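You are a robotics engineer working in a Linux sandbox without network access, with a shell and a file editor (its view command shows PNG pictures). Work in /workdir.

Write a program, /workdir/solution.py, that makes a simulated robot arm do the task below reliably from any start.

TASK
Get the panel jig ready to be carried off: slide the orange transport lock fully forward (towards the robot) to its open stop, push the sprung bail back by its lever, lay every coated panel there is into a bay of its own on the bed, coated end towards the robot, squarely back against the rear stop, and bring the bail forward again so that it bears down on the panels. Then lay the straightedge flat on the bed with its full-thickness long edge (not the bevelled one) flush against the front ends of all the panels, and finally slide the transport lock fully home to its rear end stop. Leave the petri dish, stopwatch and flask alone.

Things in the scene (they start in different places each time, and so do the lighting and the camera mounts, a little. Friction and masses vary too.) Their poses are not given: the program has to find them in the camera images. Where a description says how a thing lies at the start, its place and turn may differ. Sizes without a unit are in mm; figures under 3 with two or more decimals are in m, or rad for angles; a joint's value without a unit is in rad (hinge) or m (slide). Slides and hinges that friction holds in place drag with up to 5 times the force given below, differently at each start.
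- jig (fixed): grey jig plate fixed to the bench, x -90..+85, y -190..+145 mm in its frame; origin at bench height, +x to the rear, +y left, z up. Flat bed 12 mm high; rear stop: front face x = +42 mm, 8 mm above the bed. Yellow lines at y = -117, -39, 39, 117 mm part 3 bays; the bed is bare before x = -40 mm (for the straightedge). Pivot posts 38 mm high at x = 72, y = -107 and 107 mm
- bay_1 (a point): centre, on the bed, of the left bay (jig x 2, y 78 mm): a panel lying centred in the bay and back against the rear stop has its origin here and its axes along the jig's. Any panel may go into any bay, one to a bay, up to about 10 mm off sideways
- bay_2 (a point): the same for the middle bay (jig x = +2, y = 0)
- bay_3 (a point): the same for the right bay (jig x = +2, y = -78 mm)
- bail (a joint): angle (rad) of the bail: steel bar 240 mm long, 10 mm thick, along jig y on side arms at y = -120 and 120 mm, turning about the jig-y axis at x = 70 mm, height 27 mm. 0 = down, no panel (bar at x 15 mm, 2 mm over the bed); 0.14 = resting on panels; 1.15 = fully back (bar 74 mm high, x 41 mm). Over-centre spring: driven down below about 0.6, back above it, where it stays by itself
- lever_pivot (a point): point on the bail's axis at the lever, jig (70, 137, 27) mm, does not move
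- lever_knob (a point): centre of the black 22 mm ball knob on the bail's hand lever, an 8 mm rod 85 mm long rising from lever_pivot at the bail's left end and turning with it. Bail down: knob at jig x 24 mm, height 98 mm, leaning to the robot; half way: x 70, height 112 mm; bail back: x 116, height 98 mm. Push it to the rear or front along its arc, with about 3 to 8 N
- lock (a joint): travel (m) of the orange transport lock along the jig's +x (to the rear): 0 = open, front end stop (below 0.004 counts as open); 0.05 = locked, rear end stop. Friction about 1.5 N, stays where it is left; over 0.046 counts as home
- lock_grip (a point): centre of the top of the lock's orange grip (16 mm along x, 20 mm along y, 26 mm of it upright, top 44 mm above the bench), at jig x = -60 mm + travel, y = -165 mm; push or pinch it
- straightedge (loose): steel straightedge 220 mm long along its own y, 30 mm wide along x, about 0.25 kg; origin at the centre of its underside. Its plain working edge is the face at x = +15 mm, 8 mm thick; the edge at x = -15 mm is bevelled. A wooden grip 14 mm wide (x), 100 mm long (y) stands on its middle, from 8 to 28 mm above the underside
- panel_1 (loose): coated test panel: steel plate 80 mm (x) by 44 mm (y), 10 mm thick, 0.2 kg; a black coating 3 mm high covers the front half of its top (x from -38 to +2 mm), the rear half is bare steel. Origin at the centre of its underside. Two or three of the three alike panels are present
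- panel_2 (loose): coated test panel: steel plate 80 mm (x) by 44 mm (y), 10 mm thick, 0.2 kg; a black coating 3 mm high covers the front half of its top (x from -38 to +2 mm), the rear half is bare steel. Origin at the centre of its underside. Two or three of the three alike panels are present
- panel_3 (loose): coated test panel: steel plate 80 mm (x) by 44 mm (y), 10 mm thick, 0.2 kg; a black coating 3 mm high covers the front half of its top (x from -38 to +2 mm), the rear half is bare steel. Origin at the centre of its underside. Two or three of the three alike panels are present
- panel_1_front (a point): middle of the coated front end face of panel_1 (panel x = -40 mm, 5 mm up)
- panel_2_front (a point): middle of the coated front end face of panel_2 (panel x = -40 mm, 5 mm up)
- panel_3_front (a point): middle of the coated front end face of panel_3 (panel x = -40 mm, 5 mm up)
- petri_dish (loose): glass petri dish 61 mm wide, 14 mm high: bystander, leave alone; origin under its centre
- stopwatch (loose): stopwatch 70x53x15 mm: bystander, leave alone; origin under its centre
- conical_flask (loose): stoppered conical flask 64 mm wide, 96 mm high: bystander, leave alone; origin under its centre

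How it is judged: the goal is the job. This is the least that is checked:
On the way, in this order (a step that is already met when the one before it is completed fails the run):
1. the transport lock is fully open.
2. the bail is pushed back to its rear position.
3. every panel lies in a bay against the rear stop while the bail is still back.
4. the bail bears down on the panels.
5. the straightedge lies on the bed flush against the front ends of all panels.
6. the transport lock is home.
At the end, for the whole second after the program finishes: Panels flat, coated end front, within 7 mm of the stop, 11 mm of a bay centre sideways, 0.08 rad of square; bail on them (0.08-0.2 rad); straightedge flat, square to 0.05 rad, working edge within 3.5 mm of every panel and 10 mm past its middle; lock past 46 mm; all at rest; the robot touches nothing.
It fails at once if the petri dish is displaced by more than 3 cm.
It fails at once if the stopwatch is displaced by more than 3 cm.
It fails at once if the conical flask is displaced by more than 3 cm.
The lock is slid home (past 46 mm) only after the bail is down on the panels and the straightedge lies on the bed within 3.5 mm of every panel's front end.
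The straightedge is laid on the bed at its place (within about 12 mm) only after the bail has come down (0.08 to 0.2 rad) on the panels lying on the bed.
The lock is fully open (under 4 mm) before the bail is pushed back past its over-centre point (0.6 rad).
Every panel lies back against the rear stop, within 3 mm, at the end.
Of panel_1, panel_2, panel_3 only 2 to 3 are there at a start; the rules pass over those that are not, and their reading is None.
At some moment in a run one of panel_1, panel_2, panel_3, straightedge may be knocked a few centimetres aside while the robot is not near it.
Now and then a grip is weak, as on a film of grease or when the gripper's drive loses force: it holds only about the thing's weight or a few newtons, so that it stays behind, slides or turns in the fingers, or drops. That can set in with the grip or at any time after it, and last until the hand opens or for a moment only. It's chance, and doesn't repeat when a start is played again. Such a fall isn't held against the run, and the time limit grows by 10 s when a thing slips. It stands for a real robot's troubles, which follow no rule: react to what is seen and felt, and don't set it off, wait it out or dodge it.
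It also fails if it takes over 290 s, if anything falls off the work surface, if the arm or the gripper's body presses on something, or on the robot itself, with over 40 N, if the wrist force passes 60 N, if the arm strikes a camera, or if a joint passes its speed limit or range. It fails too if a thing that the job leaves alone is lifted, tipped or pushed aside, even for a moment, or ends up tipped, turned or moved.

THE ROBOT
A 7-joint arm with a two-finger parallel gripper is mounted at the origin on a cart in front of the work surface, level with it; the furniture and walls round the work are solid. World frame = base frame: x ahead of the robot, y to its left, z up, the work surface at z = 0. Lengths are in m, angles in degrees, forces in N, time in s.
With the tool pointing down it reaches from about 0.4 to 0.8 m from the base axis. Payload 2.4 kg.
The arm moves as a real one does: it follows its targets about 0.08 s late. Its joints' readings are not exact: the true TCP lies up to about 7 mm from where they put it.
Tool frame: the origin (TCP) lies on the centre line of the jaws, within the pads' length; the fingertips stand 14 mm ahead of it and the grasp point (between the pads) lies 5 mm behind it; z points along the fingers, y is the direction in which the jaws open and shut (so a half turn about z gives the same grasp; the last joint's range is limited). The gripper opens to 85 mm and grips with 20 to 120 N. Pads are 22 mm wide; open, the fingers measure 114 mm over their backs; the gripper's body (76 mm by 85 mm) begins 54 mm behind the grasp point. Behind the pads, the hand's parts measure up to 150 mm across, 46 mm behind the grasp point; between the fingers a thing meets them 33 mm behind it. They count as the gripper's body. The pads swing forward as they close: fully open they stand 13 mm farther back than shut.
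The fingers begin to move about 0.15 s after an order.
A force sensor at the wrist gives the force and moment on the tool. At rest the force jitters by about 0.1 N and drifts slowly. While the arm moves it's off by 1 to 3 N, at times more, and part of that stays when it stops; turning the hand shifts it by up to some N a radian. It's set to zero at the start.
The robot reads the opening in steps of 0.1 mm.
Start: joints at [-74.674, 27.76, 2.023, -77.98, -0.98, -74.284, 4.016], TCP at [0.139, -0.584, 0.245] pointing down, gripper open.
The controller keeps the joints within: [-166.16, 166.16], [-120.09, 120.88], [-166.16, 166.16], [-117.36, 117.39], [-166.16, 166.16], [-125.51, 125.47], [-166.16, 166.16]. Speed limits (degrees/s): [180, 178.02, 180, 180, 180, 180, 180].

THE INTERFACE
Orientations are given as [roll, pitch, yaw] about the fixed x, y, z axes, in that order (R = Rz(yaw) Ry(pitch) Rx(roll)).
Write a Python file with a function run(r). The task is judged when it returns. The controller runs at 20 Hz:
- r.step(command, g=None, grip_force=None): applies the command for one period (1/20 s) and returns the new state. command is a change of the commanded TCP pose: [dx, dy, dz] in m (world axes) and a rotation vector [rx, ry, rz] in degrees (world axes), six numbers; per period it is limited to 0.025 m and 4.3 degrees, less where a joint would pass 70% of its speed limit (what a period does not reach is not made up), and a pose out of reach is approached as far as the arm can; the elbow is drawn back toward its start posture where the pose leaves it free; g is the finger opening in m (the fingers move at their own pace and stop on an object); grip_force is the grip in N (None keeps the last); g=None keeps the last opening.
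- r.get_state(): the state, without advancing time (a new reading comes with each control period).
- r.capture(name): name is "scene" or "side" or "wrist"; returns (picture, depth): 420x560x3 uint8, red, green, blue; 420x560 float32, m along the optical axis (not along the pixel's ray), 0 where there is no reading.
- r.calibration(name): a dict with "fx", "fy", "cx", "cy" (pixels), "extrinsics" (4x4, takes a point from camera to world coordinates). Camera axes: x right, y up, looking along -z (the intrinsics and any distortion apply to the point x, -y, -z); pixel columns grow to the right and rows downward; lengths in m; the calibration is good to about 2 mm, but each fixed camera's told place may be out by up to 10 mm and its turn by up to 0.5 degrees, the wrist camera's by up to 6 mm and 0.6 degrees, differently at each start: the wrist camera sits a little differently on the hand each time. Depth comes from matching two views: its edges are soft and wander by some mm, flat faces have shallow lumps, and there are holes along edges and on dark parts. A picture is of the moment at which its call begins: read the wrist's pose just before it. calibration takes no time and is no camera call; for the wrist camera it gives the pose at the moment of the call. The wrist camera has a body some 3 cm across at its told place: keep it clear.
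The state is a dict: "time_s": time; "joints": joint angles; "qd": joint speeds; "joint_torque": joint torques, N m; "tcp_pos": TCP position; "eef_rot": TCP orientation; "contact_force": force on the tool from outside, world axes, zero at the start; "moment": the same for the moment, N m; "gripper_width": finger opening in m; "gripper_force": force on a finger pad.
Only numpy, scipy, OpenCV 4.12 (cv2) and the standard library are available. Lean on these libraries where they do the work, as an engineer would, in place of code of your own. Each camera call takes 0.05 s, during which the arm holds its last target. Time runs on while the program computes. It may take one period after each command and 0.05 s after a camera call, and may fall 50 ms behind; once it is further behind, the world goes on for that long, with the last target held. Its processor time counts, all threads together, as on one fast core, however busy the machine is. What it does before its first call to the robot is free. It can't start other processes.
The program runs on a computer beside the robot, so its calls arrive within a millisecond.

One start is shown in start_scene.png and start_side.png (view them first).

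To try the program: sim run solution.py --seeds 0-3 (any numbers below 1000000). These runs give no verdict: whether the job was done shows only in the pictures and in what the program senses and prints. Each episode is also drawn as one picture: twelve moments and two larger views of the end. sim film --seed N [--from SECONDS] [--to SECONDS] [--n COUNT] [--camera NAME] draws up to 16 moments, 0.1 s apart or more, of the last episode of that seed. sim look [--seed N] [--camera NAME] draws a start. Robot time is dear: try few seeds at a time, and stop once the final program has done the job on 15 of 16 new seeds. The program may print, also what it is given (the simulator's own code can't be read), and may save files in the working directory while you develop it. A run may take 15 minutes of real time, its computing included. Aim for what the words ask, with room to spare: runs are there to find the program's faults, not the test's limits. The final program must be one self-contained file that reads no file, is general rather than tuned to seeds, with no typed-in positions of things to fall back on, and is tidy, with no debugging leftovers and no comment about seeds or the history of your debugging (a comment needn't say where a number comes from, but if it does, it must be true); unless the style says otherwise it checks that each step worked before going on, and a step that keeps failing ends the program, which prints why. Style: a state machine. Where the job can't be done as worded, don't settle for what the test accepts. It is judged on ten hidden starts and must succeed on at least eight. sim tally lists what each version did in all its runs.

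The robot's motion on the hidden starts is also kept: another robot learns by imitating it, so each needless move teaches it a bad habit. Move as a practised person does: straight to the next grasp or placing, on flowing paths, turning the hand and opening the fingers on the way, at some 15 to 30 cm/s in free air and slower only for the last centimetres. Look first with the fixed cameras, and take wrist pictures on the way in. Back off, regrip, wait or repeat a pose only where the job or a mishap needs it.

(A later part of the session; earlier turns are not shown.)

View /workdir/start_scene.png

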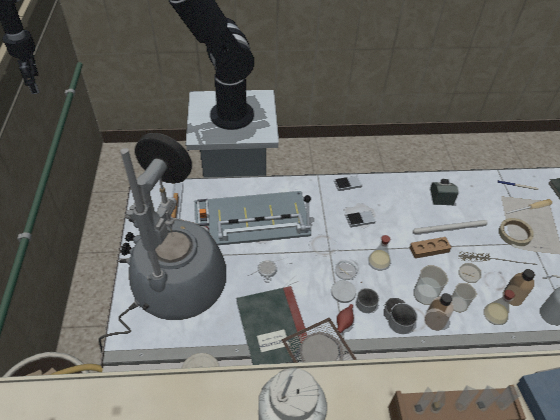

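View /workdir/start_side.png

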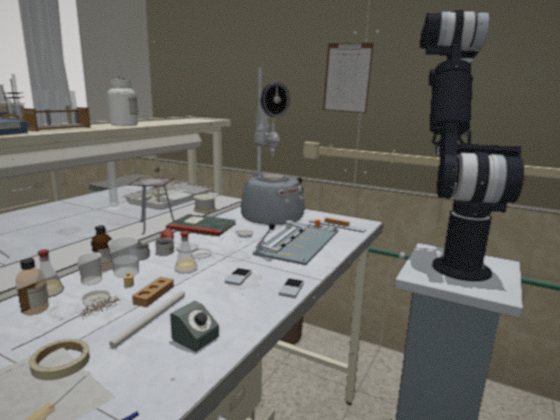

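```bash
cd /workdir; python3 - <<'E'
s=open('p1.py').read()
import re
s=re.sub(r'.*DBG.*\n','',s)
s=s.replace("    return panels\n\ndef fit_panel","    return panels\n\n\ndef fit_panel")
s=s.replace('(-11.5, 15, -110, 110)','(-13, 15, -110, 110)')
s=s.replace('''    edge = (on_behind[..., -1] & (on_behind.sum(-1) >= run - 2)
''','''    level = sliding_window_view(rise > -1.4, run, axis=1)[:, :-run].any(-1)
    edge = (level & on_behind[..., -1] & (on_behind.sum(-1) >= run - 2)
''')
a=s.index('def align');b=s.index('def fit_surface')
s=s[:a]+'''def align(pose, rows, span):
    """Slide and turn `pose` to take up measured offsets; also count those that then agree.

    Soft depth edges make every outline a little too small, so its swell is solved for too.
    """
    x, y, normal_x, normal_y, offset, stepped = rows.T
    matrix = np.c_[normal_x, normal_y, (x * normal_y - y * normal_x) / 50, stepped / 3]
    dx, dy, turn, _ = solution = robust_solve(matrix, offset, span / 4, prior=0.5)
    return pose @ frame(dx, dy, 0, np.degrees(turn / 50)), np.sum(abs(offset - matrix @ solution) < 2)


'''+s[b:]
s=s.replace("Returns rows (x, y, normal x, normal y, offset of the step) and the outline's row count.","Returns rows (x, y, normal x, normal y, offset, 1) and the number of places looked at.")
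s=s.replace("return np.c_[points[:, :2], normals[:, :2], found][edge.any(axis=1)], len(points)","return np.c_[points[:, :2], normals[:, :2], found, np.ones(len(found))][edge.any(axis=1)], len(points)")
s=s.replace('"""Rows like those of `outline_offsets` for the yellow lines on the bed."""','"""Rows (x, y, 0, 1, offset, 0) for the yellow lines on the bed."""')
s=s.replace("    return np.c_[points[:, :2], np.tile((0, 1), (len(points), 1)), found][width >= 3]","    zeros = np.zeros(len(found))\n    return np.c_[points[:, :2], zeros, zeros + 1, found, zeros][width >= 3]")
s=s.replace('''        return np.log(cv2.cvtColor(self.picture, cv2.COLOR_RGB2GRAY)[rows, cols] + 10.0)
''','''        return log_brightness(self.picture, rows, cols)
''').replace('''        """Log brightness at world points."""
''','')
s=s.replace('''def support(jig''','''def log_brightness(picture, rows, cols):
    return np.log(picture[rows, cols].mean(axis=-1) + 10.0)


def support(jig''')
a=s.index('def find_straightedge');b=s.index('def fit_straightedge')
s=s[:a]+'''def find_straightedge(view, jig, shortest=45):
    """Rough pose of the straightedge, up to a half turn: the wooden bar nearest the jig."""
    wood = view.coloured(90)
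    if view.hand is not None:
        wood[cv2.morphologyEx(np.nan_to_num(view.depth), cv2.MORPH_GRADIENT, np.ones((3, 3))) > 6] = 0
    rows, cols = np.nonzero(wood)
    points = view.points_at(rows, cols)
    radius = np.hypot(points[:, 0], points[:, 1])
    # The fixed cameras cannot tell the lock from the wood anywhere on the jig.
    lock = inside(BED, local(jig, points), 20) if view.hand is None else near_lock(jig, points)
    keep = (points[:, 2] > 12) & (points[:, 2] < 80) & (radius > REACH[0]) & (radius < REACH[1]) & ~lock
    mask = np.zeros(view.depth.shape, np.uint8)
    mask[rows[keep], cols[keep]] = 1
    _, labels = cv2.connectedComponents(cv2.dilate(mask, np.ones((3, 3))))
    points, labels = points[keep], labels[rows[keep], cols[keep]]
    bars = []
    for label in np.flatnonzero(np.bincount(labels, minlength=1) > 25):
        blob = points[labels == label]
        axis = cv2.fitLine(blob.astype(np.float32), cv2.DIST_HUBER, 0, 0.01, 0.01).ravel()[:3]
        pose = frame(*blob.mean(axis=0), np.degrees(np.arctan2(-axis[0], axis[1])))
        pose = pose @ frame(tilt_x=np.degrees(np.arcsin(axis[2])))
        blob = local(pose, blob)
        top = np.percentile(blob[:, 2], 80)
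        low, high = np.percentile(blob[blob[:, 2] > top - 3], (2, 98), axis=0)
        if shortest < high[1] - low[1] < 125 and tilt_of(pose) < 30:
            bars.append(pose @ frame(*(low + high)[:2] / 2, top - WOOD_TOP))
    return min(bars, key=lambda bar: apart(bar, jig), default=None)


'''+s[b:]
s=s.rstrip('\n')+'''


def bed_taken(view, jig, rect):
    """Whether something of a panel's height lies on this part of the bed."""
    points = local(jig, view.solid_points())
    return np.sum(inside(rect, points) & (points[:, 2] > BED_Z + 6) & (points[:, 2] < BED_Z + 16)) > 25


class BedWatch:
    """Remembers how the laid things look to the scene camera, to notice when one is knocked."""

    def __init__(self, view, jig, bays, with_straightedge):
        # The dark coatings show how far out the scene camera's told place is.
        shifts = grid((-24, 24, -24, 24), 0, 3).reshape(-1, 1, 3)
        coatings = patches(*[((-34, 2, y - 18, y + 18), BED_Z + 13) for y in bays])[::4]
        shift = shifts[np.argmin(view.shade(place(jig, coatings + shifts)).mean(axis=1))]
        regions = [((-36, 10, y - 32, y + 32), BED_Z + 13) for y in bays]
        if with_straightedge:
            regions.append(((-70, -42, -66, 66), BED_Z + WOOD_TOP))
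        self.pixels = [view.pixels(place(jig, patches(region) + shift))[:2] for region in regions]
        self.looks = [log_brightness(view.picture, *pixels) for pixels in self.pixels]

    def disturbed(self, picture):
        likeness = [np.corrcoef(look, log_brightness(picture, *pixels))[0, 1]
                    for look, pixels in zip(self.looks, self.pixels)]
        TRACE('watch', np.round(np.array(likeness) * 100))
        return min(likeness) < 0.6

'''
open('p1.py','w').write(s)

s=open('p2.py').read()
a=s.index('def choose_grasp');b=s.index('def levelled')
s=s[:a]+'''def things_around(part, pose, points):
    """The points near a part that belong neither to it nor to what it lies on."""
    near = local(pose, points)
    own = inside(part.outline, near, 4) & (near[:, 2] < WOOD_TOP + 3)
    return points[~own & (near[:, 2] > 5) & (np.hypot(near[:, 0], near[:, 1]) < 140)]


def choose_grasp(part, pose, obstacles, hand_yaw):
    """(room, hand pose, opening) of the most natural grasp that clears the obstacles."""
    grip_yaw = min(part.grip_yaws, key=lambda yaw: abs(wrap(coords(pose)[3] + yaw - hand_yaw)))
    height = part.tip_z + tip_depth(part.width)
    best = None
    for shift in part.grip_shifts:
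        for opening in part.openings:
            hand = pose @ frame(yaw=grip_yaw) @ frame(shift, 0, height)
            room = hand_clearance(hand, opening, obstacles)
            if room > 3:
                return room, hand, opening
            if best is None or room > best[0] + 0.5:
                best = room, hand, opening
    return best


def choose_drag(pose, obstacles, jig):
    """The short free slide of a hemmed-in panel after which the fingers have most room."""
    def room(slide):
        low = obstacles[local(pose, obstacles)[:, 2] < 16]
        hits = max(np.sum(inside(PANEL.outline, local(frame(*slide * share) @ pose, low))) for share in (0.5, 1))
        moved = frame(*slide) @ pose
        if hits > 10 or support(jig, moved[:3, 3]) != support(jig, pose[:3, 3]):
            return -np.inf
        hand = moved @ frame(PANEL.grip_shifts[0], 0, PANEL.tip_z + tip_depth(PANEL.width))
        return min(hand_clearance(hand, PANEL.openings[0], obstacles), 5)
    slides = [length * (at_height(pose, 0) @ frame(yaw=yaw))[:3, 0]
              for length in (22, 35) for yaw in (90, -90, 135, -135, 180, 45, -45, 0)]
    return max(slides, key=room)


def raised(pose, dz):
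    return frame(z=dz) @ pose


def at_height(pose, z):
    x, y, _, yaw = coords(pose)[:4]
    return frame(x, y, z, yaw)


'''+s[b:]
s=s.replace("GRIP_FORCE, BUMP_FORCE = 60, 22       # N","GRIP_FORCE, BUMP_FORCE, JOLT_FORCE = 60, 28, 9   # N")
s=s.replace('''    def _watched_tick(self, until, free):
        self.tick(free)
        if np.linalg.norm(self.force) > BUMP_FORCE:
''','''    def _watched_tick(self, until, free):
        before = np.linalg.norm(self.force)
        self.tick(free)
        load = np.linalg.norm(self.force)
        if load > max(BUMP_FORCE, before) or (free and load - before > JOLT_FORCE):
''')
s=s.replace('''            if recent[-1] - np.median(recent) > threshold or np.linalg.norm(self.force) > BUMP_FORCE:
                self.halt()
                return True
        return False
''','''            if recent[-1] - np.median(recent) > threshold or np.linalg.norm(self.force) > BUMP_FORCE:
                self.halt()
                return True
        return False

    def rub(self, slide, lift_force):
        """Slide sideways while keeping the upward force on the hand at `lift_force`."""
        steps = int(np.linalg.norm(slide) / (3 * CREEP * PERIOD))
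        for k in range(steps + len(SMOOTHING)):
            if k < steps:
                self.lead[:3] += slide / steps
            self.trim[2] += np.clip(0.012 * (self.force[2] - lift_force), -0.3, 0.3)
            self._watched_tick(None, free=False)
''')
s=s.replace('''    def fixed(self):
        return [View(*self.robot.capture(name), *self._calibration(name)) for name in ("scene", "side")]
''','''    def fixed(self, name):
        return View(*self.robot.capture(name), *self._calibration(name))

    def both_fixed(self):
        return [self.fixed("scene"), self.fixed("side")]
''')
s=s[:s.index('# ---------------------------------------------------------------- the job')]
open('p2.py','w').write(s)
t=open('dev_tail.py').read()
t=t.replace("s.shots.append((n,st,c,im))","s.shots.append((n,st,c,(im[0],im[1])))").replace("; q.capture('scene'); q.capture('side')","")
t=t.replace("pickle.dump((q.log,q.shots),","pickle.dump((q.log,[(n,st,c,(cv2.imencode('.jpg',im[0],[1,97])[1],cv2.imencode('.png',np.clip(im[1]*2e4,0,65535).astype('u2'))[1])) for n,st,c,im in q.shots]),")
open('dev_tail.py','w').write(t)
t=open('sh.py').read()
t=t.replace("a,b=(","shots=[(n,st,c,(cv2.imdecode(i[0],1),None)) for n,st,c,i in shots]\na,b=(")
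open('sh.py','w').write(t)
E
cat > p3.py <<'E'
# ---------------------------------------------------------------- the job

TRAVEL_Z = 140          # TCP height at which the fingers clear the knob and the glassware
PANEL_CARRY_Z, STRAIGHTEDGE_CARRY_Z = 34, 60    # of their undersides
PANEL_HOVER = 1.8       # over the bed, while a panel feels for the rear stop
LOCK_OPENING, KNOB_OPENING = 28, 31
DOWN = np.array([0.0, 0.0, -1.0])
MAX_SETBACKS = 5        # in any one state


class Job:
    """The state machine.

    Each state does one step, checks it and notes the result. It may name its successor;
    otherwise, and after a setback, `next_state` picks the first step still to be done.
    """

    def __init__(self, robot):
        self.robot = robot
        self.arm = Arm(robot)
        self.cameras = Cameras(robot, self.arm)
        self.jig = None
        self.lock = None            # "open", "home" or None for anything between
        self.bail = BAIL_DOWN       # its angle as last seen
        self.loose = []             # rough poses of the panels still to be laid
        self.filled = []            # y of the bays that hold a seated panel
        self.handled = 0            # how many panels have been in the hand
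        self.empty_spots = []       # where the wrist camera found no panel after all
        self.straightedge = None    # where it was last seen
        self.straightedge_home = None
        self.is_flush = False
        self.watch = None
        self.held = None            # pose of the carried part in the hand frame
        self.setbacks = Counter()

    def run(self):
        state = self.survey
        while state is not None:
            name = state.__name__
            try:
                state = state() or self.next_state()
            except Setback as setback:
                self.setbacks[name] += 1
                self.say(f"{name}: {setback}")
                if self.setbacks[name] > MAX_SETBACKS:
                    self.say(f"giving up: {name} keeps failing")
                    return
                state = setback.resume or self.next_state()
        self.say("the jig is ready to be carried off")

    def next_state(self):
        if self.is_flush and not self.loose:
            return None if self.lock == "home" else self.close_lock
        if self.lock != "open":
            return self.open_lock
        if self.loose:
            if self.straightedge_on_jig():
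                return self.pick_straightedge
            return self.pick_panel if self.bail_is_back() else self.raise_bail
        if not self.bail_is_down():
            return self.lower_bail if len(self.filled) >= 2 else self.recount_panels
        return self.pick_straightedge

    def say(self, text):
        print(f"{self.arm.state['time_s']:5.1f} s  {text}")

    # -- what is known

    def bail_is_back(self):
        return self.bail > BAIL_BACK - 5

    def bail_is_down(self):
        return abs(self.bail - BAIL_ON_PANELS) < 3

    def straightedge_on_jig(self):
        return self.straightedge is not None and inside(BED, local(self.jig, self.straightedge[:3, 3]))

    # -- places

    def across_jig(self, point, dz):
        """Hand pose over a jig-frame point with the jaws along the jig's x, by the shorter turn."""
        yaw = 90 if self.arm.yaw - coords(self.jig)[3] > 45 else -90
        return raised(self.jig @ frame(*point, yaw), dz)

    def at_lock(self, travel):
        return self.across_jig((LOCK_X + travel, LOCK_Y, LOCK_TOP - 15), tip_depth(LOCK_OPENING))

    def at_knob(self, angle):
        knob = on_arc(LEVER_LENGTH, LEVER_LEAN + angle, LEVER_Y)
        return self.across_jig(knob, tip_depth(KNOB_OPENING) - 10)

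    def over_knob(self):
        return raised(self.at_knob(self.bail), 50)

    def over_panel(self, pose):
        """Where to look for a panel; each miss widens the view."""
        return at_height(pose @ frame(PANEL.grip_shifts[0]), TRAVEL_Z + 25 * self.setbacks["pick_panel"])

    def over_straightedge(self):
        """Where to look for the straightedge; the hand faces outwards or stays as it is."""
        facing = self.arm.yaw if self.straightedge_on_jig() else coords(self.jig)[3] - 10
        pose = min((self.straightedge @ frame(yaw=yaw) for yaw in STRAIGHTEDGE.grip_yaws),
                   key=lambda pose: abs(wrap(coords(pose)[3] - facing)))
        return at_height(pose, pose[2, 3] + TRAVEL_Z + 15 + 25 * self.setbacks["pick_straightedge"])

    def bay(self, y):
        return self.jig @ frame(BAY_X, y, BED_Z)

    def flush(self):
        """Pose of the straightedge against the seated panels."""
        return self.jig @ frame(STOP[0] - PANEL_LENGTH - WORKING_EDGE_X, 0, BED_Z)

    def free_bays(self, start):
        """Far bays first, so that no panel is carried over another; a stray takes the nearest."""
        free = [y for y in BAYS_Y if y not in self.filled]
        if support(self.jig, start[:3, 3]):
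            return sorted(free, key=lambda y: apart(start, self.bay(y)))
        needed = len(self.loose) + 1
        return sorted(free[:needed]) + free[needed:]

    def panel_route(self, start, bay_y):
        """Panel poses from over `start`, round the front of the lever, to just before a bay."""
        x, y, z, yaw = coords(within(self.jig, start), self.arm.yaw)[:4]
        height = max(PANEL_CARRY_Z, z + 15)
        points = [(x, y, height), (-16, bay_y, PANEL_CARRY_Z)]
        if y > BED[3] and x > -16:
            points.insert(1, (-20, LEVER_Y + 100, height))
        covered = np.cumsum([0, *np.linalg.norm(np.diff(points, axis=0), axis=1)])
        return [self.jig @ frame(*point, yaw * (1 - share))
                for point, share in zip(points, covered / max(covered[-1], 1e-6))]

    def straightedge_route(self, start):
        """Straightedge poses from over `start` to just before its place.

        It is drawn towards the robot before most of the turn, to keep its ends off what stands behind.
        """
        x, y, _, yaw = coords(within(self.jig, start))[:4]
        front, height = within(self.jig, self.flush())[0, 3] - 8, STRAIGHTEDGE_CARRY_Z
        return [self.jig @ frame(*step) for step in
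                ((x, y, height, yaw), (front, 0.65 * y, height, 0.7 * yaw), (front, 0, height - 10, 0))]

    # -- looking and travelling

    def look(self, spans=(7, 3)):
        """A wrist view. It also renews the jig's pose, as the joints' error differs from place to place."""
        view = self.cameras.wrist(self.jig)
        if inside(BED, local(self.jig, view.hand[:3, 3]), 70):
            jig = fit_jig(view, self.jig, spans)
            self.jig = self.jig if jig is None else jig
        return view

    def travel(self, pose, until=None):
        """Head for the spot over `pose`, climbing to the travel height first."""
        arm = self.arm
        if arm.aim[2, 3] < TRAVEL_Z - 10 and arm.glide(at_height(arm.aim, TRAVEL_Z), FAST, until):
            return True
        return arm.glide(at_height(pose, max(pose[2, 3], TRAVEL_Z)), FAST, until)

    def look_on_leaving(self, towards):
        """Set off for the next place and look back at the work once the camera is clear of it."""
        def high_enough():
            return self.arm.pose[2, 3] > TRAVEL_Z - 32
        if not self.travel(towards, high_enough):
            self.arm.settle(high_enough)
        return self.look()

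    def look_on_arriving(self, pose, sink=30, spans=(7, 3)):
        """Travel to the spot over `pose` and look at it as the hand starts down."""
        arm = self.arm

        def overhead():
            return (apart(arm.pose, pose) < 25 and abs(coords(within(pose, arm.pose))[3]) < 10
                    and arm.pose[2, 3] > arm.aim[2, 3] - 15)
        self.travel(pose)
        if not arm.glide(raised(arm.aim, -sink), BRISK / 2, overhead):
            arm.settle(overhead)
        return self.look(spans)

    # -- handling

    def straddle(self, pose):
        """Bring the open fingers down on either side of a handle."""
        self.arm.glide(raised(pose, 24), BRISK)
        self.arm.glide(pose, SLOW)
        self.arm.settle(ticks=3)

    def push_lock(self, end, way):
        """Push the straddled lock with one finger until its end stop is felt."""
        slack = (LOCK_OPENING - LOCK_LENGTH) / 2
        self.lock = None
        self.arm.glide(self.at_lock(end + way * (slack - 3.5)), SLOW, free=False)
        self.arm.feel(way * self.jig[:3, 0], 9, 4, speed=12)
        self.arm.glide(raised(self.at_lock(end), 6), SLOW, free=False)

    def swing_bail(self, end):
        """Lead the knob along its arc between the fingers, so that the spring cannot slam the bail."""
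        arm = self.arm
        arm.opening = KNOB_OPENING
        view = self.look_on_arriving(self.over_knob(), sink=15)
        self.note_bail(view)
        if end == BAIL_ON_PANELS:
            self.check_bays(view)
        self.straddle(self.at_knob(self.bail))
        for angle in np.linspace(self.bail, end, 9)[1:]:
            arm.glide(self.at_knob(angle), 110 if abs(angle - end) > 1 else SLOW, free=False)
        arm.settle(free=False, ticks=5)
        arm.glide(raised(self.at_knob(end), 45), BRISK)
        view = self.look()
        self.note_bail(view)
        return view

    def note_bail(self, view):
        angle = bail_angle(view, self.jig)
        if angle is None:
            raise Setback("the bail is not to be seen")
        self.bail = angle

    def obstacles(self, part, pose, view):
        return things_around(part, pose, np.vstack([view.solid_points(), bail_points(self.jig, self.bail)]))

    def go_down(self, hand, opening, careful):
        """Bring the open fingers to a grasp."""
        arm = self.arm
        arm.opening = opening
        if abs(coords(within(hand, arm.aim))[3]) > 20 or apart(hand, arm.aim) > 35:
            arm.glide(at_height(hand, arm.aim[2, 3]), FAST)
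        arm.glide(raised(hand, 50), BRISK)
        arm.glide(raised(hand, 14), SLOW if careful else BRISK)
        arm.glide(hand, SLOW / 4 if careful else SLOW)
        arm.settle(ticks=4)

    def close_on(self, part, pose):
        arm, opening = self.arm, self.arm.opening
        arm.set_fingers(0)
        self.held = within(arm.pose, pose)
        TRACE('closed', coords(self.held), arm.width, arm.force)
        if not -5 < arm.width - part.width < 2:
            arm.set_fingers(opening)
            raise Setback(f"the fingers did not close squarely on the {part.name}")

    def drag_panel(self, pose, slide):
        """Press on a panel's coating with the shut fingers and slide it."""
        arm = self.arm
        arm.opening = 0
        press = pose @ frame(-9, 0, PANEL.surface[:, 2].max() + tip_depth(0))
        arm.glide(at_height(press, arm.aim[2, 3]), FAST)
        arm.glide(raised(press, 16), BRISK)
        arm.glide(raised(press, 4), SLOW / 2)
        unloaded = arm.force[2]
        if not arm.feel(DOWN, 9, 3):
            raise Setback("the panel was not felt under the fingers")
        arm.rub(slide, unloaded + 10)
        arm.glide(raised(arm.aim, 5), SLOW, free=False)

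    def holds(self, part):
        return self.arm.width > part.width - 6

    def carry(self, part, pose, speed, until=None):
        """Move the held part towards a pose, watching that it stays in the fingers."""
        def stop():
            if not self.holds(part):
                raise Setback(f"the {part.name} slipped out of the fingers")
            return until is not None and until()
        return self.arm.glide(levelled(pose @ np.linalg.inv(self.held), 1.0), speed, stop)

    def carry_off(self, part, route):
        """Lift the part, check the hold as soon as it is clear, and follow the route."""
        start_z = (self.arm.pose @ self.held)[2, 3]

        def clear():
            return (self.arm.pose @ self.held)[2, 3] > start_z + 12
        if not (self.carry(part, route[0], BRISK) or self.carry(part, route[1], FAST, clear)):
            self.arm.settle(clear)
        self.check_hold(part)
        for pose in route[1:]:
            self.carry(part, pose, FAST)

    def check_hold(self, part):
        """Measure how the part lies in the fingers, and return the view."""
        view = self.look()
        expected = view.hand @ self.held
        pose = fit_part(view, part, expected)
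        TRACE('hold', None if pose is None else coords(within(expected, pose)), self.arm.width, self.arm.state['gripper_force'])
        if pose is None or tilt_of(within(expected, pose)) > 4:
            raise Setback(f"the {part.name} has slipped in the fingers")
        self.held = within(view.hand, pose)
        return view

    def set_down(self, part, pose):
        """Lower the held part until what it is to lie on is felt."""
        self.carry(part, raised(pose, 15), BRISK / 2)
        self.carry(part, raised(pose, 3), SLOW / 2)
        if not self.arm.feel(DOWN, 8, 3):
            raise Setback(f"the {part.name} was not felt to touch down")

    def put_back(self, part, route, pose):
        """Carry the held part back along its route and leave it where it lay."""
        for step in route[::-1]:
            self.carry(part, step, FAST)
        self.set_down(part, pose)
        self.arm.set_fingers(part.openings[-1])

    def let_go(self, part):
        """After a mishap in carrying: put down what is still held, and return about where it is."""
        arm = self.arm
        if self.holds(part):
            arm.halt()
            arm.feel(DOWN, (arm.pose @ self.held)[2, 3] + 2, 3, speed=2 * CREEP)
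            arm.set_fingers(part.openings[-1])
        else:
            arm.glide(at_height(arm.pose, arm.aim[2, 3] + 20), FAST, free=False)
        pose = arm.pose @ self.held
        return at_height(pose, support(self.jig, pose[:3, 3]))

    # -- checks

    def bay_fault(self, view, y):
        """What is wrong with the panel in a bay, as far as this view shows it."""
        if shown_share(view, self.bay(y), PANEL) < 0.5:
            return None
        pose = fit_part(view, PANEL, self.bay(y))
        TRACE('bay', y, None if pose is None else coords(within(self.bay(y), pose)), shown_share(view, self.bay(y), PANEL))
        if pose is None:
            return "is out of its bay"
        x, side, z, yaw = coords(within(self.bay(y), pose))[:4]
        if x < -1.8 or abs(side) > 7 or abs(yaw) > 3 or z > 2 or tilt_of(pose) > 3:
            return f"lies {-x:.1f} mm short of the stop, {side:.1f} mm aside and {yaw:.1f} degrees askew"
        return None

    def check_bays(self, view):
        """Put the panels that are not seated back on the list of loose ones."""
        faults = []
        for y in list(self.filled):
            fault = self.bay_fault(view, y)
            if fault:
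                faults.append(f"the panel at y = {y} mm {fault}")
                self.filled.remove(y)
                self.loose.insert(0, self.bay(y))
        if faults:
            self.is_flush, self.watch = False, None
            raise Setback("; ".join(faults))

    def check_straightedge(self, view):
        self.is_flush = False
        pose = fit_part(view, STRAIGHTEDGE, self.flush())
        TRACE('edge', None if pose is None else coords(within(self.flush(), pose)))
        if pose is None:
            raise Setback("the straightedge is not at its place", self.inspect_bed)
        edge = place(within(self.flush(), pose), [(WORKING_EDGE_X, y, 0) for y in self.filled])
        gap = WORKING_EDGE_X - edge[:, 0].min()
        if gap > 2.2 or edge[:, 2].max() > 3 or apart(pose, self.flush()) > 15:
            raise Setback(f"the straightedge is not flush (widest gap {gap:.1f} mm)", self.inspect_bed)
        self.is_flush = True
        self.say(f"straightedge flush (widest gap {gap:.1f} mm)")

    def start_watch(self):
        self.watch = BedWatch(self.cameras.fixed("scene"), self.jig, self.filled, self.is_flush)

    def bed_disturbed(self):
        return self.watch is not None and self.watch.disturbed(self.robot.capture("scene")[0])

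    def check_watch(self):
        if self.bed_disturbed():
            raise Setback("something on the bed has moved", self.inspect_bed)

    def unvisited_panels(self):
        seen = panels_on_bench(self.cameras.both_fixed(), self.jig)
        seen = [pose for pose in seen if all(apart(pose, spot) > 30 for spot in self.empty_spots)]
        return sorted(seen[:len(BAYS_Y) - len(self.filled)], key=lambda pose: apart(pose, self.jig))

    # -- states

    def survey(self):
        """Find the jig and the panels with the fixed cameras."""
        views = self.cameras.both_fixed()
        self.jig = find_jig(views)
        if self.jig is None:
            raise Setback("the jig is not to be seen", self.survey)
        panels = panels_on_bench(views, self.jig)[:len(BAYS_Y)]
        if not panels:
            raise Setback("no panel is to be seen", self.survey)
        self.loose = sorted(panels, key=lambda pose: apart(pose, self.jig))
        self.say(f"found the jig and {len(panels)} panels")

    def open_lock(self):
        arm = self.arm
        arm.opening = LOCK_OPENING
        above = at_height(self.at_lock(LOCK_TRAVEL) @ frame(-15), TRAVEL_Z + 20)
        if self.straightedge is None and self.travel(above, lambda: apart(arm.pose, above) < 170):
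            self.straightedge = find_straightedge(self.cameras.wrist(self.jig), self.jig)
        view = self.look_on_arriving(above, spans=(22, 8, 3))
        if self.straightedge is None:
            self.straightedge = find_straightedge(view, self.jig)
        travel = lock_travel(view, self.jig)
        if travel is None:
            raise Setback("the lock's grip is not to be seen")
        self.straddle(self.at_lock(travel))
        self.push_lock(0, -1)
        travel = lock_travel(self.look_on_leaving(self.over_knob()), self.jig)
        if travel is None or travel > 2.5:
            raise Setback("the lock is not seen at its open stop")
        self.lock = "open"
        self.say(f"lock open ({travel:.1f} mm)")

    def raise_bail(self):
        self.swing_bail(BAIL_BACK)
        if not self.bail_is_back():
            raise Setback(f"the bail stands at {self.bail:.0f} degrees")
        self.say(f"bail back ({self.bail:.1f} degrees)")

    def pick_panel(self):
        self.arm.opening = PANEL.openings[0]
        guess = self.loose[0]
        view = self.look_on_arriving(self.over_panel(guess))
        x, y = guess[:2, 3]
        rough = [(score, pose) for score, pose in find_panels(view, (x - 120, x + 120, y - 120, y + 120), self.jig)
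                 if all(apart(pose, self.bay(bay)) > 15 for bay in self.filled)]
        rough.sort(key=lambda sighting: apart(sighting[1], guess))
        pose = next((fit for fit in (fit_panel(view, pose) for _, pose in rough) if fit is not None), None)
        if pose is None:
            if all(score < 0.9 for score, _ in rough):
                self.empty_spots.append(guess)
            raise Setback("no panel is seen where one was expected", self.recount_panels)
        TRACE('found', coords(pose), coords(within(guess, pose)))
        pose = levelled(pose)
        self.loose.pop(int(np.argmin([apart(pose, other) for other in self.loose])))
        self.loose.insert(0, pose)
        obstacles = self.obstacles(PANEL, pose, view)
        room, hand, opening = choose_grasp(PANEL, pose, obstacles, self.arm.yaw)
        TRACE('grasp', room, coords(within(pose, hand)), opening)
        if room < 0:
            slide = choose_drag(pose, obstacles, self.jig)
            TRACE('drag', slide)
            self.drag_panel(pose, slide)
            self.loose[0] = frame(*slide) @ pose
            raise Setback("the panel had to be drawn clear of its neighbour")
        self.go_down(hand, opening, careful=room < 2)
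        self.close_on(PANEL, pose)
        self.handled = max(self.handled, len(self.filled) + 1)
        return self.lay_panel

    def recount_panels(self):
        """Renew the list of loose panels from the fixed cameras, but never forget a dropped one."""
        seen = self.unvisited_panels()
        if len(seen) >= len(self.loose) or self.handled == len(self.filled):
            self.loose = seen
        if len(self.loose) + len(self.filled) < 2:
            raise Setback("fewer than two panels are to be seen", self.recount_panels)

    def lay_panel(self):
        """Carry the held panel to a free bay, feel for the rear stop and set it down against it."""
        arm, start = self.arm, self.loose.pop(0)
        try:
            y = self.carry_to_free_bay(start)
            if y is None:
                self.loose.append(start)
                return self.inspect_bed
            self.carry(PANEL, self.bay(y) @ frame(-6, 0, 9), BRISK / 2)
            self.carry(PANEL, self.bay(y) @ frame(-3.5, 0, PANEL_HOVER), SLOW / 2)
            arm.feel(self.jig[:3, 0], 8, 3.5)
            TRACE('back', coords(within(self.bay(y), arm.pose @ self.held)), arm.force)
        except Setback:
            self.loose.insert(0, self.let_go(PANEL))
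            raise
        arm.glide(raised(arm.aim, -PANEL_HOVER), CREEP * 2, free=False)
        arm.opening = PANEL.openings[0] - 4
        self.filled.append(y)
        if not self.loose and len(self.filled) < len(BAYS_Y):
            arm.settle(free=False, ticks=3)
            self.loose = self.unvisited_panels()
        arm.set_fingers(arm.opening)
        self.check_bays(self.look_on_leaving(self.over_panel(self.loose[0]) if self.loose else self.over_knob()))
        self.say(f"panel seated in the bay at y = {y} mm")

    def carry_to_free_bay(self, start):
        """Return the y of a clear bay with the panel before it, or put the panel back."""
        bays = self.free_bays(start)
        self.carry_off(PANEL, self.panel_route(start, bays[0]))
        for y in bays:
            route = self.panel_route(start, y)
            self.carry(PANEL, route[-1], FAST)
            self.arm.settle(ticks=4)
            if not bed_taken(self.check_hold(PANEL), self.jig, (-50, STOP[0] - 6, y - 38, y + 38)):
                return y
            self.say(f"something lies in the bay at y = {y} mm")
        self.put_back(PANEL, route, start)
        return None

    def lower_bail(self):
        self.check_bays(self.swing_bail(BAIL_ON_PANELS))
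        if not self.bail_is_down():
            raise Setback(f"the bail stands at {self.bail:.0f} degrees")
        self.start_watch()
        self.say(f"bail down on the panels ({self.bail:.1f} degrees)")

    def pick_straightedge(self):
        self.arm.opening = STRAIGHTEDGE.openings[0]
        if self.straightedge is None:
            self.straightedge = find_straightedge(self.cameras.fixed("side"), self.jig)
        if self.straightedge is None:
            raise Setback("the straightedge is not to be seen")
        view = self.look_on_arriving(self.over_straightedge())
        whole = find_straightedge(view, self.jig, shortest=88)
        pose = None if whole is None else fit_straightedge(view, whole)
        if pose is None:
            glimpse = find_straightedge(view, self.jig)
            self.straightedge = self.straightedge if glimpse is None else glimpse
            raise Setback("the straightedge is not seen whole")
        TRACE('found', coords(pose), apart(pose, self.straightedge))
        self.straightedge = pose = levelled(pose)
        if self.straightedge_home is None:
            self.straightedge_home = pose
        self.check_watch()
        room, hand, opening = choose_grasp(STRAIGHTEDGE, pose, self.obstacles(STRAIGHTEDGE, pose, view), self.arm.yaw)
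        TRACE('grasp', room, coords(within(pose, hand)), opening)
        self.go_down(hand, opening, careful=room < 2)
        self.close_on(STRAIGHTEDGE, pose)
        return self.put_straightedge_aside if self.loose else self.lay_straightedge

    def put_straightedge_aside(self):
        """Return the held straightedge to the bench, to leave the bed clear for the panels."""
        try:
            self.carry(STRAIGHTEDGE, at_height(self.arm.aim @ self.held, STRAIGHTEDGE_CARRY_Z), BRISK)
            self.put_back(STRAIGHTEDGE, self.straightedge_route(self.straightedge_home)[:-1],
                          self.straightedge_home)
        except Setback:
            self.straightedge = self.let_go(STRAIGHTEDGE)
            raise
        self.straightedge = self.straightedge_home
        return self.inspect_bed

    def lay_straightedge(self):
        """Set it on the bed just short of the panels, ease the grip and nudge it up to them."""
        arm, part = self.arm, STRAIGHTEDGE
        route = self.straightedge_route(self.straightedge)
        try:
            self.carry_off(part, route)
            self.carry(part, raised(route[-1], -12), SLOW)
            arm.settle(ticks=2)
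            view = self.check_hold(part)
            if self.bed_disturbed() or bed_taken(view, self.jig, (-76, -42, -112, 112)):
                self.say("something on the bed has moved")
                return self.put_straightedge_aside
            self.set_down(part, self.flush() @ frame(-5))
            TRACE('down', coords(within(self.flush(), arm.pose @ self.held)), arm.force)
        except Setback:
            self.straightedge = self.let_go(part)
            raise
        self.straightedge = self.flush()
        rearwards = self.jig[:3, 0]
        arm.set_fingers(part.width + 8)
        arm.glide(frame(*5 * rearwards) @ arm.aim, SLOW / 2, free=False)
        arm.feel(rearwards, 10, 4)
        TRACE('back', coords(within(self.flush(), arm.pose @ self.held)), arm.force, arm.width)
        arm.opening = LOCK_OPENING
        arm.glide(frame(*-3 * rearwards - 3 * DOWN) @ arm.aim, SLOW, free=False)
        self.check_straightedge(self.look_on_leaving(self.at_lock(0)))
        self.start_watch()

    def close_lock(self):
        self.arm.opening = LOCK_OPENING
        travel = lock_travel(self.look_on_arriving(self.at_lock(0)), self.jig)
        if travel is None:
            raise Setback("the lock's grip is not to be seen")
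        self.straddle(self.at_lock(travel))
        self.check_watch()
        self.push_lock(LOCK_TRAVEL, 1)
        self.travel(self.arm.aim)
        self.arm.settle()
        travel = lock_travel(self.look(), self.jig)
        if travel is None or travel < LOCK_TRAVEL - 2.5:
            raise Setback("the lock is not seen at its rear stop")
        self.lock = "home"
        self.say(f"lock home ({travel:.1f} mm)")
        self.check_watch()

    def inspect_bed(self):
        """Look at the whole bed from above to see what has to be laid again."""
        self.watch = None
        self.arm.opening = PANEL.openings[0]
        view = self.look_on_arriving(self.jig @ frame(-25, 0, TRAVEL_Z + 20), sink=0)
        self.check_bays(view)
        if self.is_flush:
            self.check_straightedge(view)
        if self.bail_is_down():
            self.start_watch()


def run(r):
    Job(r).run()
E
cat > build.sh <<'E'
cat p1.py p2.py p3.py dev_tail.py > dev.py
cat p1.py p2.py p3.py | grep -v "TRACE(" > solution.py
E
sh build.sh; rm d/run_*; sim run dev.py --seeds 6-9 > o.txt; cut -c1-150 o.txt
```

```text
seed 6: ran (60.26 s, 0.66 s of it while the program computed)
  peaks (forces smoothed over 0.04 s; joint_speed as a share of its limit): {'wrist_N': 18.48, 'joint_speed': 0.52}
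  printed:
    KEY 93937
      0.0 s  found the jig and 3 panels
      6.2 s  lock open (0.3 mm)
      9.8 s  bail back (65.5 degrees)
          12.86 found [432.4 338.7   0.3 127.8   0.   -0.1] [-1.4  3.4  0.3 -4.2 -0.1  0. ]
          12.86 grasp 29.1 [-3.  -0.  13.8  0.   0.   0. ] 58
          14.21 closed [  2.5  -0.2 -13.3  -0.1   0.    0. ] 42.1 [-0.3 -1.1  3.7]
          14.61 hold [ 0.1  0.6 -0.2 -0.2  0.2 -0.2] 42.1 61.0
          16.31 hold [-0.2 -0.1  0.   0.1 -0.1 -0.2] 42.1 61.0
          17.46 back [-0.5 -0.3  0.7 -0.1  0.  -0.2] [-6.1 -0.5 -1.1]
          18.46 bay -78 [-0.3 -0.9  0.1  0.1 -0.   0.1] 0.7
     18.4 s  panel seated in the bay at y = -78 mm
          20.01 found [558.4 357.1   0.2  25.5   0.3   0.3] [-3.6  0.7  0.2  1.5  0.4  0.2]
          20.01 grasp 31.9 [-3.   0.  13.8  0.  -0.   0. ] 58
          21.36 closed [  2.3   0.1 -14.5   0.   -0.    0.1] 42.0 [-3.4 -1.4  8.4]
          21.76 hold [ 0.2  0.1  0.1 -1.2  0.3 -0. ] 42.0 61.6
          23.31 hold [-0.   0.   0.  -0.1 -0.1 -0. ] 42.0 61.6
     23.3 s  something lies in the bay at y = 0 mm
          23.86 hold [ 0.  -0.1  0.   0.2  0.2  0. ] 42.0 61.6
          25.01 back [-0.2  0.3  1.2 -0.1  0.4  0.2] [-6.3 -0.6 -0.9]
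          26.01 bay -78 None 0.7
          26.01 bay 78 [-0.2  0.5  0.2 -0.4  0.4  0.2] 0.7
     26.0 s  lay_panel: the panel at y = -78 mm is out of its bay
          27.01 found [476.3  29.8  12.3   2.7  -0.2   0. ] [-0.6 47.   0.3 -1.7 -0.2  0.1]
          27.01 grasp 5.2 [-3.   0.  13.8  0.  -0.   0. ] 58
          28.46 closed [  2.6   0.1 -14.5   0.   -0.    0. ] 42.1 [-2.5  0.1 12.9]
          28.91 hold [-0.5  0.2 -0.2 -0.7 -0.  -0.1] 42.0 61.0
          29.16 hold [-0.6 -0.2 -0.   0.5  0.1  0.1] 42.0 61.0
          30.21 back [-1.  -0.1  1.3 -0.1  0.   0.2] [-6.6 -0.3 -0.9]
          31.21 bay 78 [ 0.2  0.3  0.1 -0.7  0.   0.2] 0.7
          31.21 bay 0 [-0.2  0.1  0.1  0.4  0.1 -0. ] 0.6
     31.2 s  panel seated in the bay at y = 0 mm
          32.81 found [495.9 462.1   0.3 -81.    0.1   0.4] [-9.1 -9.2  0.3  3.  -0.3  0.1]
          32.81 grasp 55.0 [-3.   0.  13.8  0.  -0.  -0. ] 58
          34.16 closed [  3.   -0.1 -13.5   0.    0.1   0.1] 42.1 [0.5 0.5 1.4]
          34.56 hold [-0.3  0.4  0.2 -0.2  0.2  0.2] 42.1 62.6
          36.56 hold [ 0.  -0.2  0.1  0.2 -0.5 -0.2] 42.1 62.6
          37.71 back [-0.3  0.1  0.9 -0.  -0.2  0.3] [-7.1 -0.6 -0.6]
          38.71 bay 78 [ 0.1  0.2  0.2 -1.  -0.1 -0.2] 0.6
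          38.71 bay 0 [-0.4 -0.7  0.1 -0.1  0.1  0.1] 0.7
          38.71 bay -78 [-0.3 -0.1  0.2 -0.  -0.1  0.1] 0.6
     38.7 s  panel seated in the bay at y = -78 mm
          39.91 bay 78 [-0.4  0.   0.2 -0.6 -0.1 -0.3] 0.7
          39.91 bay 0 [-1.1 -0.3  0.2  0.1 -0.1  0. ] 0.7
          41.91 bay 78 [-0.   0.2  0.2 -0.2  0.3  0. ] 0.8
     41.9 s  bail down on the panels (8.5 degrees)
          43.66 found [ 452.7 -183.6    0.3   95.8   -0.2    0. ] 1.2
          43.71 watch [ 98. 100.  99.]
          43.71 grasp 20.9 [  0.   -0.   30.4 -90.    0.    0. ] 32
          45.06 closed [ -0.    0.2 -30.6  90.   -0.    0.1] 12.2 [-0.4  0.1  8.7]
          45.51 hold [-0.4  0.6 -0.2  0.1  0.   0.7] 12.2 59.8
          47.01 hold [ 0.3  0.2  0.2 -0.2  0.1 -1.2] 12.2 59.8
          47.06 watch [ 98.  99. 100.]
          48.06 down [-4.9  0.1  0.3 -0.   0.1 -0.4] [-0.4  0.9 12.1]
          49.36 back [ 4.3  0.3 -0.3 -0.   0.2 -0.2] [-6.3  0.2  5.8] 22.0
          50.01 edge [ 0.1  0.2  0.2 -0.1  0.  -0.6]
     50.0 s  straightedge flush (widest gap -0.0 mm)
          51.71 watch [ 99.  99. 100.  58.]
     51.7 s  close_lock: something on the bed has moved
          53.46 bay 78 [ 0.   0.1  0.2 -0.4 -0.3  0.1] 0.8
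          53.46 bay 0 [-0.  -0.2  0.2  0.3 -0.3  0. ] 0.8
          53.46 bay -78 [ 0.   0.6  0.2 -0.2  0.3  0.2] 0.7
          53.46 edge [ 0.   0.3  0.2 -0.  -0.  -0.6]
     53.4 s  straightedge flush (widest gap -0.0 mm)
          55.76 watch [100.  99.  99.  75.]
     58.4 s  lock home (49.7 mm)
          58.46 watch [100.  99.  99.  77.]
     58.4 s  the jig is ready to be carried off
seed 7: ran (88.49 s, 0.79 s of it while the program computed)
  peaks (forces smoothed over 0.04 s; joint_speed as a share of its limit): {'wrist_N': 26.39, 'joint_speed': 0.74}
  printed:
    KEY 41115
      0.0 s  found the jig and 2 panels
      5.8 s  lock open (-0.0 mm)
      9.5 s  bail back (66.0 degrees)
          10.71 found [428.2 414.2   0.4 -12.   -0.3   0.2] [-8.8 -5.7  0.4 -0.  -0.3  0.1]
          10.71 grasp 14.9 [-3.   0.  13.8  0.  -0.   0. ] 58
          12.06 closed [  3.2  -0.2 -14.1  -0.   -0.1   0.1] 42.1 [-0.8  0.4  1.9]
          12.46 hold [ 0.6  0.3  0.3 -0.3 -0.2  0.1] 42.1 61.9
          14.06 hold [0.  0.1 0.1 0.1 0.2 0.1] 42.1 61.9
          15.21 back [-0.3 -0.1  1.  -0.  -0.1  0.4] [-5.7  0.4 -1.1]
          16.21 bay -78 [-0.5 -0.1  0.3 -0.1 -0.4 -0.1] 0.6
     16.2 s  panel seated in the bay at y = -78 mm
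          18.16 found [445.4 512.9   0.3  67.7  -0.    0.1] [-3.7  7.8  0.3 -4.3  0.   0. ]
          18.16 grasp 49.1 [-3.   0.  13.8  0.   0.   0. ] 58
          19.51 closed [  2.9   0.  -14.3  -0.   -0.    0.1] 42.0 [-1.3 -0.   1.4]
          19.91 hold [ 0.5  0.2  0.3 -0.5 -0.   0.1] 42.0 63.3
          21.31 hold [ 0.3 -0.   0.1 -0.1  0.4 -0.2] 42.0 63.2
          22.46 back [-0.2  0.3  1.2 -0.   0.3  0. ] [-5.5  0.  -1.1]
          23.63 bay -78 [-0.2 -0.2  0.   1.1  0.3  0.2] 0.7
          23.63 bay 78 [ 0.5  0.9  0.3 -0.4 -0.2 -0. ] 0.7
     23.6 s  panel seated in the bay at y = 78 mm
          24.88 bay 78 [-0.9  0.3  0.3 -0.1  0.1 -0.1] 0.6
          26.88 bay 78 [-0.1  0.1  0.3 -0.1 -0.2 -0. ] 0.8
     26.8 s  bail down on the panels (8.5 degrees)
          29.08 found [ 461.5 -278.3    0.5   93.1    0.2    0.1] 0.6
          29.13 watch [100.  99.]
          29.13 grasp inf [  0.   -0.   30.4 -90.    0.    0. ] 32
          30.48 closed [ -0.8  -0.1 -30.5  90.   -0.1   0.1] 12.2 [-1.   0.6 12.5]
          30.93 hold [0.  0.1 0.5 0.  0.1 1.2] 12.2 60.3
          32.63 hold [ 0.1  0.2 -0.6  0.2 -0.4 -2. ] 12.2 60.3
          32.68 watch [98. 89.]
          33.78 down [-4.2  0.2 -0.   0.  -0.2 -0.7] [-1.5  1.2 16.4]
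          34.93 back [ 4.1  0.5 -0.6 -0.  -0.2 -0.4] [-6.6  0.1  6.1] 22.0
          35.58 edge [-0.2 -0.5  0.2 -0.1  0.   0.4]
     35.5 s  straightedge flush (widest gap 0.3 mm)
          37.23 watch [93. 64. 52.]
     37.2 s  close_lock: something on the bed has moved
          38.98 bay -78 [-0.7 -0.5  0.3  0.6 -0.2  0.1] 0.8
          38.98 bay 78 [-7.8 -5.3  0.3  2.7  0.3 -0. ] 0.8
     38.9 s  inspect_bed: the panel at y = 78 mm lies 7.8 mm short of the stop, -5.3 mm aside and 2.7 degrees askew
          40.33 found [415.8  89.1  12.3   3.5  -0.   -0.4] 4.5
          40.33 grasp 33.8 [ 0.   0.  30.4 90.  -0.   0. ] 32
          41.68 closed [ -0.1   0.2 -30.6 -90.   -0.    0. ] 12.3 [-2.7  0.7 14.3]
          47.88 bay -78 [-0.3 -0.2  0.3  1.  -0.1  0.2] 0.8
     51.2 s  bail back (66.0 degrees)
          52.63 found [467.4 162.3  12.3   3.2   0.1  -0.1] [-6.9 -6.1  0.3  2.2  0.1 -0.1]
          52.63 grasp 7.1 [-3.   0.  13.8  0.  -0.   0. ] 58
          53.93 closed [  3.3   0.1 -13.5  -0.   -0.3   0.3] 42.2 [-1.4  0.1  3.7]
          54.38 hold [ 0.1  0.1  0.3 -0.6  0.1 -0. ] 42.2 61.1
          54.63 hold [ 0.3 -0.1 -0.   0.6  0.1 -0. ] 42.2 61.1
          55.78 back [-0.4 -0.   1.1 -0.  -0.1  0.4] [-5.7  0.3 -1.3]
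          56.92 bay -78 [-0.1 -0.6  0.1  0.2  0.3  0. ] 0.7
          56.92 bay 78 [-0.1  0.3  0.4 -0.4 -0.  -0.2] 0.6
     56.9 s  panel seated in the bay at y = 78 mm
          58.12 bay 78 [-0.3 -0.3  0.3 -0.2  0.2 -0.1] 0.7
          60.12 bay 78 [-0.2 -0.3  0.3 -0.3 -0.1 -0. ] 0.8
     60.1 s  bail down on the panels (8.5 degrees)
          62.33 found [ 459.3 -256.1    0.4   90.6   -0.    -0. ] 22.3
          62.38 watch [100.  99.]
          62.38 grasp inf [  0.   -0.   30.4 -90.    0.    0. ] 32
          63.73 closed [ -0.3   0.3 -30.5  90.1  -0.3   0.3] 12.2 [0.1 0.6 9.5]
          64.17 hold [-0.5 -0.5  0.3  0.  -0.1 -0.2] 12.2 60.0
          65.83 hold [ 0.2 -0.2  0.  -0.1  0.  -0.7] 12.2 60.0
          65.88 watch [99. 88.]
          66.92 down [-5.1  0.2  0.3 -0.   0.1 -0.3] [-3.   0.4 16.8]
          68.22 back [ 4.   0.5 -0.5 -0.   0.1 -0.1] [-6.4  0.4  6.4] 22.0
          68.88 edge [-0.   0.2  0.3 -0.2  0.  -0. ]
     68.8 s  straightedge flush (widest gap 0.3 mm)
          70.58 watch [93. 90. 42.]
     70.5 s  close_lock: something on the bed has moved
          72.33 bay -78 [ 0.  -0.2  0.3  0.3 -0.1  0.1] 0.8
          72.33 bay 78 [ 0.   0.   0.3 -0.1  0.3  0.1] 0.8
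          72.33 edge [-0.5  1.   0.3  0.   0.1 -0.1]
     72.3 s  straightedge flush (widest gap 0.5 mm)
          74.62 watch [90. 93. 49.]
     74.6 s  close_lock: something on the bed has moved
          76.38 bay -78 [ 0.  -0.3  0.4  0.2  0.1  0.1] 0.8
          76.38 bay 78 [ 0.   0.   0.4 -0.3  0.6  0.1] 0.8
          76.38 edge [-0.2  0.9  0.4  0.2  0.   0.4]
     76.3 s  straightedge flush (widest gap 0.4 mm)
          78.67 watch [89. 93. 49.]
     78.6 s  close_lock: something on the bed has moved
          80.42 bay -78 [ 0.  -0.3  0.3  0.4 -0.1  0.2] 0.8
          80.42 bay 78 [ 0.   0.1  0.4  0.1  0.2 -0.1] 0.7
          80.42 edge [-0.4  0.6  0.2 -0.   0.1 -0.5]
     80.4 s  straightedge flush (widest gap 0.4 mm)
          82.72 watch [89. 93. 48.]
     82.7 s  close_lock: something on the bed has moved
          84.47 bay -78 [ 0.  -0.2  0.3  0.5 -0.1 -0. ] 0.8
          84.47 bay 78 [-0.  -0.   0.4 -0.1  0.5  0. ] 0.8
          84.47 edge [-0.2  0.5  0.4  0.   0.1  0.3]
     84.4 s  straightedge flush (widest gap 0.2 mm)
          86.78 watch [90. 93. 49.]
     86.7 s  close_lock: something on the bed has moved
     86.7 s  giving up: close_lock keeps failing
seed 8: ran (49.63 s, 0.38 s of it while the program computed)
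  peaks (forces smoothed over 0.04 s; joint_speed as a share of its limit): {'wrist_N': 17.09, 'joint_speed': 0.48}
  printed:
    KEY 14653
      0.0 s  found the jig and 3 panels
      5.8 s  lock open (-0.1 mm)
      9.5 s  bail back (65.5 degrees)
          11.95 found [438.3 247.1   0.4  75.1   0.2   0.1] [ 7.  20.5  0.4 -8.9  0.1 -0.2]
          11.95 grasp 48.1 [-3.  -0.  13.8  0.   0.   0. ] 58
          13.35 closed [  3.1  -0.3 -13.3  -0.1  -0.    0. ] 42.1 [1.8 1.7 4.1]
          13.75 hold [ 0.2  0.5 -0.2 -0.3  0.1 -0.1] 42.1 61.0
          15.15 hold [ 0.1  0.1  0.   0.1 -0.3 -0.1] 42.1 61.1
          16.35 back [-0.2 -0.   1.1 -0.1 -0.2  0. ] [-3.2  0.1 -1. ]
          17.35 bay -78 [-0.5 -1.6  0.2  0.1 -0.2  0. ] 0.6
     17.3 s  panel seated in the bay at y = -78 mm
          19.20 found [473.  374.3   0.3 136.4  -0.1   0.1] [ 13.7 -10.2   0.3  -7.6   0.1  -0. ]
          19.20 grasp 24.7 [-3.  -0.  13.8  0.   0.  -0. ] 58
          20.60 closed [  2.8  -0.  -14.4  -0.    0.    0.1] 42.0 [0.5 2.5 2.1]
          21.00 hold [-0.2  0.1 -0.2 -0.6 -0.  -0. ] 42.0 61.8
          22.85 hold [ 0.1 -0.1  0.  -0.  -0.2 -0.5] 42.0 61.8
          24.00 back [-0.1 -0.4  1.  -0.1 -0.2 -0.3] [-2.9 -0.1 -1. ]
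          25.00 bay -78 [-0.1 -0.9  0.1 -0.5  0.5 -0.1] 0.7
          25.00 bay 0 [ 0.  -1.3  0.2  0.   0.1 -0.1] 0.6
     24.9 s  panel seated in the bay at y = 0 mm
          26.75 found [525.4 457.6   0.3 -16.4   0.2   0.1] [-23.5   2.3   0.3   7.6   0.2   0.2]
          26.75 grasp 18.8 [-3.  -0.  13.8  0.  -0.   0. ] 58
          28.10 closed [  3.1  -0.3 -13.2  -0.    0.   -0. ] 42.1 [1.5 0.2 1.2]
          28.50 hold [-0.1  0.5  0.2 -0.6 -0.1  0. ] 42.1 63.3
          30.05 hold [-0.1 -0.2  0.1  0.1 -0.1  0.1] 42.1 63.4
          31.20 back [-0.1 -0.1  1.  -0.1 -0.1  0.3] [-3.3  0.2 -1.1]
          32.20 bay -78 [ 0.3 -1.3  0.1  0.5  0.  -0. ] 0.7
          32.20 bay 0 [-0.2 -1.   0.1 -0.2  0.1 -0. ] 0.7
          32.20 bay 78 [-0.5 -0.2  0.2  0.2  0.   0.2] 0.6
     32.1 s  panel seated in the bay at y = 78 mm
          33.45 bay 0 [-0.4 -2.   0.1  0.3  0.1  0. ] 0.6
          33.45 bay 78 [-0.7 -1.4  0.2 -0.1  0.2 -0.1] 0.6
          35.45 bay 78 [-0.1 -0.4  0.3 -0.2 -0.1 -0. ] 0.8
     35.4 s  bail down on the panels (8.5 degrees)
          37.25 found [ 461.7 -200.5    0.2   96.     0.4    0.1] 43.3
          37.30 watch [ 99. 100.  90.]
          37.30 grasp 4.7 [  0.   -0.   30.4 -90.    0.    0. ] 32
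          38.85 closed [ -0.    0.3 -30.6  90.    0.    0.1] 12.2 [2.6 0.2 7. ]
          39.30 hold [-0.2  1.3  0.4 -0.6  0.2  0.3] 12.2 59.9
          40.80 hold [ 0.  -0.1 -0.1  0.1 -0.1 -0.7] 12.2 59.9
          40.85 watch [91. 88. 70.]
          41.85 down [-4.9  0.   0.3  0.   0.1 -0.4] [-0.9  0.5 14.7]
          43.15 back [ 4.3  0.3 -0.3 -0.   0.1 -0.1] [-6.5  0.2  7. ] 22.0
          43.80 edge [-0.1  0.7  0.2  0.1  0.  -0.1]
     43.8 s  straightedge flush (widest gap 0.3 mm)
          45.45 watch [92. 90. 89. 84.]
     48.0 s  lock home (50.7 mm)
          48.15 watch [90. 91. 89. 82.]
     48.0 s  the jig is ready to be carried off
seed 9: ran (42.98 s, 0.53 s of it while the program computed)
  peaks (forces smoothed over 0.04 s; joint_speed as a share of its limit): {'wrist_N': 16.3, 'joint_speed': 0.52}
  printed:
    KEY 18182
      0.0 s  found the jig and 2 panels
      5.6 s  lock open (0.7 mm)
      9.3 s  bail back (65.5 degrees)
          11.53 found [506.6 341.9   0.2  65.4   0.2   0.1] [-1.8  2.9  0.2  5.4  0.2 -0.1]
          11.53 grasp 52.3 [-3.  -0.  13.8  0.   0.   0. ] 58
          12.88 closed [  2.5  -0.4 -13.6  -0.1  -0.    0.1] 42.0 [-1.2  0.8  3. ]
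          13.28 hold [ 0.5  0.5 -0.7 -0.8 -0.1 -0. ] 42.0 61.6
          15.07 hold [ 0.1 -0.2  0.1  0.3  0.  -0.1] 42.0 61.6
          16.52 back [ 4.1  0.1  1.4  0.  -0.1 -0.1] [-2.2  0.8  0.4]
          17.52 bay -78 [-0.5 -1.   0.1  0.6 -0.2 -0.1] 0.7
     17.5 s  panel seated in the bay at y = -78 mm
          19.88 found [ 443.3  484.4    0.2 -107.    -0.     0.5] [-2.7  0.5  0.2  1.  -0.5 -0.2]
          19.88 grasp 57.4 [-3.   0.  13.8  0.  -0.  -0. ] 58
          21.23 closed [  3.5  -0.1 -14.   -0.    0.    0. ] 42.0 [-0.6 -0.5  3.7]
          21.62 hold [-0.1  0.3 -0.5 -0.2  0.   0.2] 42.0 61.2
          23.38 hold [ 0.  -0.1  0.1  0.1 -0.5 -0.6] 42.0 61.2
          24.57 back [ 0.2  0.3  0.8  0.  -0.4 -0.1] [-5.   0.3 -1.4]
          25.76 bay -78 [ 0.4 -0.4  0.1  0.2 -0.1 -0.2] 0.7
          25.76 bay 78 [-0.2  0.2  0.1  0.2 -0.1 -0.1] 0.7
     25.7 s  panel seated in the bay at y = 78 mm
          26.96 bay 78 [ 0.1 -0.9  0.2  0.1 -0.2  0.1] 0.7
          28.96 bay 78 [-0.2 -0.3  0.1  0.2  0.3 -0.1] 0.8
     28.9 s  bail down on the panels (8.5 degrees)
          30.76 found [ 440.  -287.5    0.3   96.2   -0.8    0. ] 0.6
          30.81 watch [99. 95.]
          30.81 grasp 25.6 [ -0.   -0.   30.4 -90.    0.    0. ] 32
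          32.16 closed [ -0.    0.2 -30.7  90.    0.    0.1] 12.1 [0.4 0.5 6.8]
          32.61 hold [-0.8  0.8 -1.   0.1 -0.  -0.1] 12.1 59.8
          34.16 hold [ 0.2 -0.4 -0.   0.  -0.4 -0. ] 12.1 59.8
          34.21 watch [100.  95.]
          35.31 down [-5.  -0.1 -0.4  0.  -0.3 -0.1] [-1.5  1.4 16. ]
          36.61 back [ 4.3  0.1 -1.1 -0.  -0.3  0.2] [-6.2  0.   5.1] 22.0
          37.26 edge [ 0.7  0.1  0.1 -0.3  0.  -0.2]
     37.2 s  straightedge flush (widest gap -0.2 mm)
          38.91 watch [99. 99. 76.]
     41.4 s  lock home (50.7 mm)
          41.46 watch [ 99. 100.  75.]
     41.4 s  the jig is ready to be carried off
seed 6 drawn, picture: /workdir/pics/film_29_6.png
seed 7 drawn, picture: /workdir/pics/film_29_7.png
seed 8 drawn, picture: /workdir/pics/film_29_8.png
seed 9 drawn, picture: /workdir/pics/film_29_9.png
4 run
```

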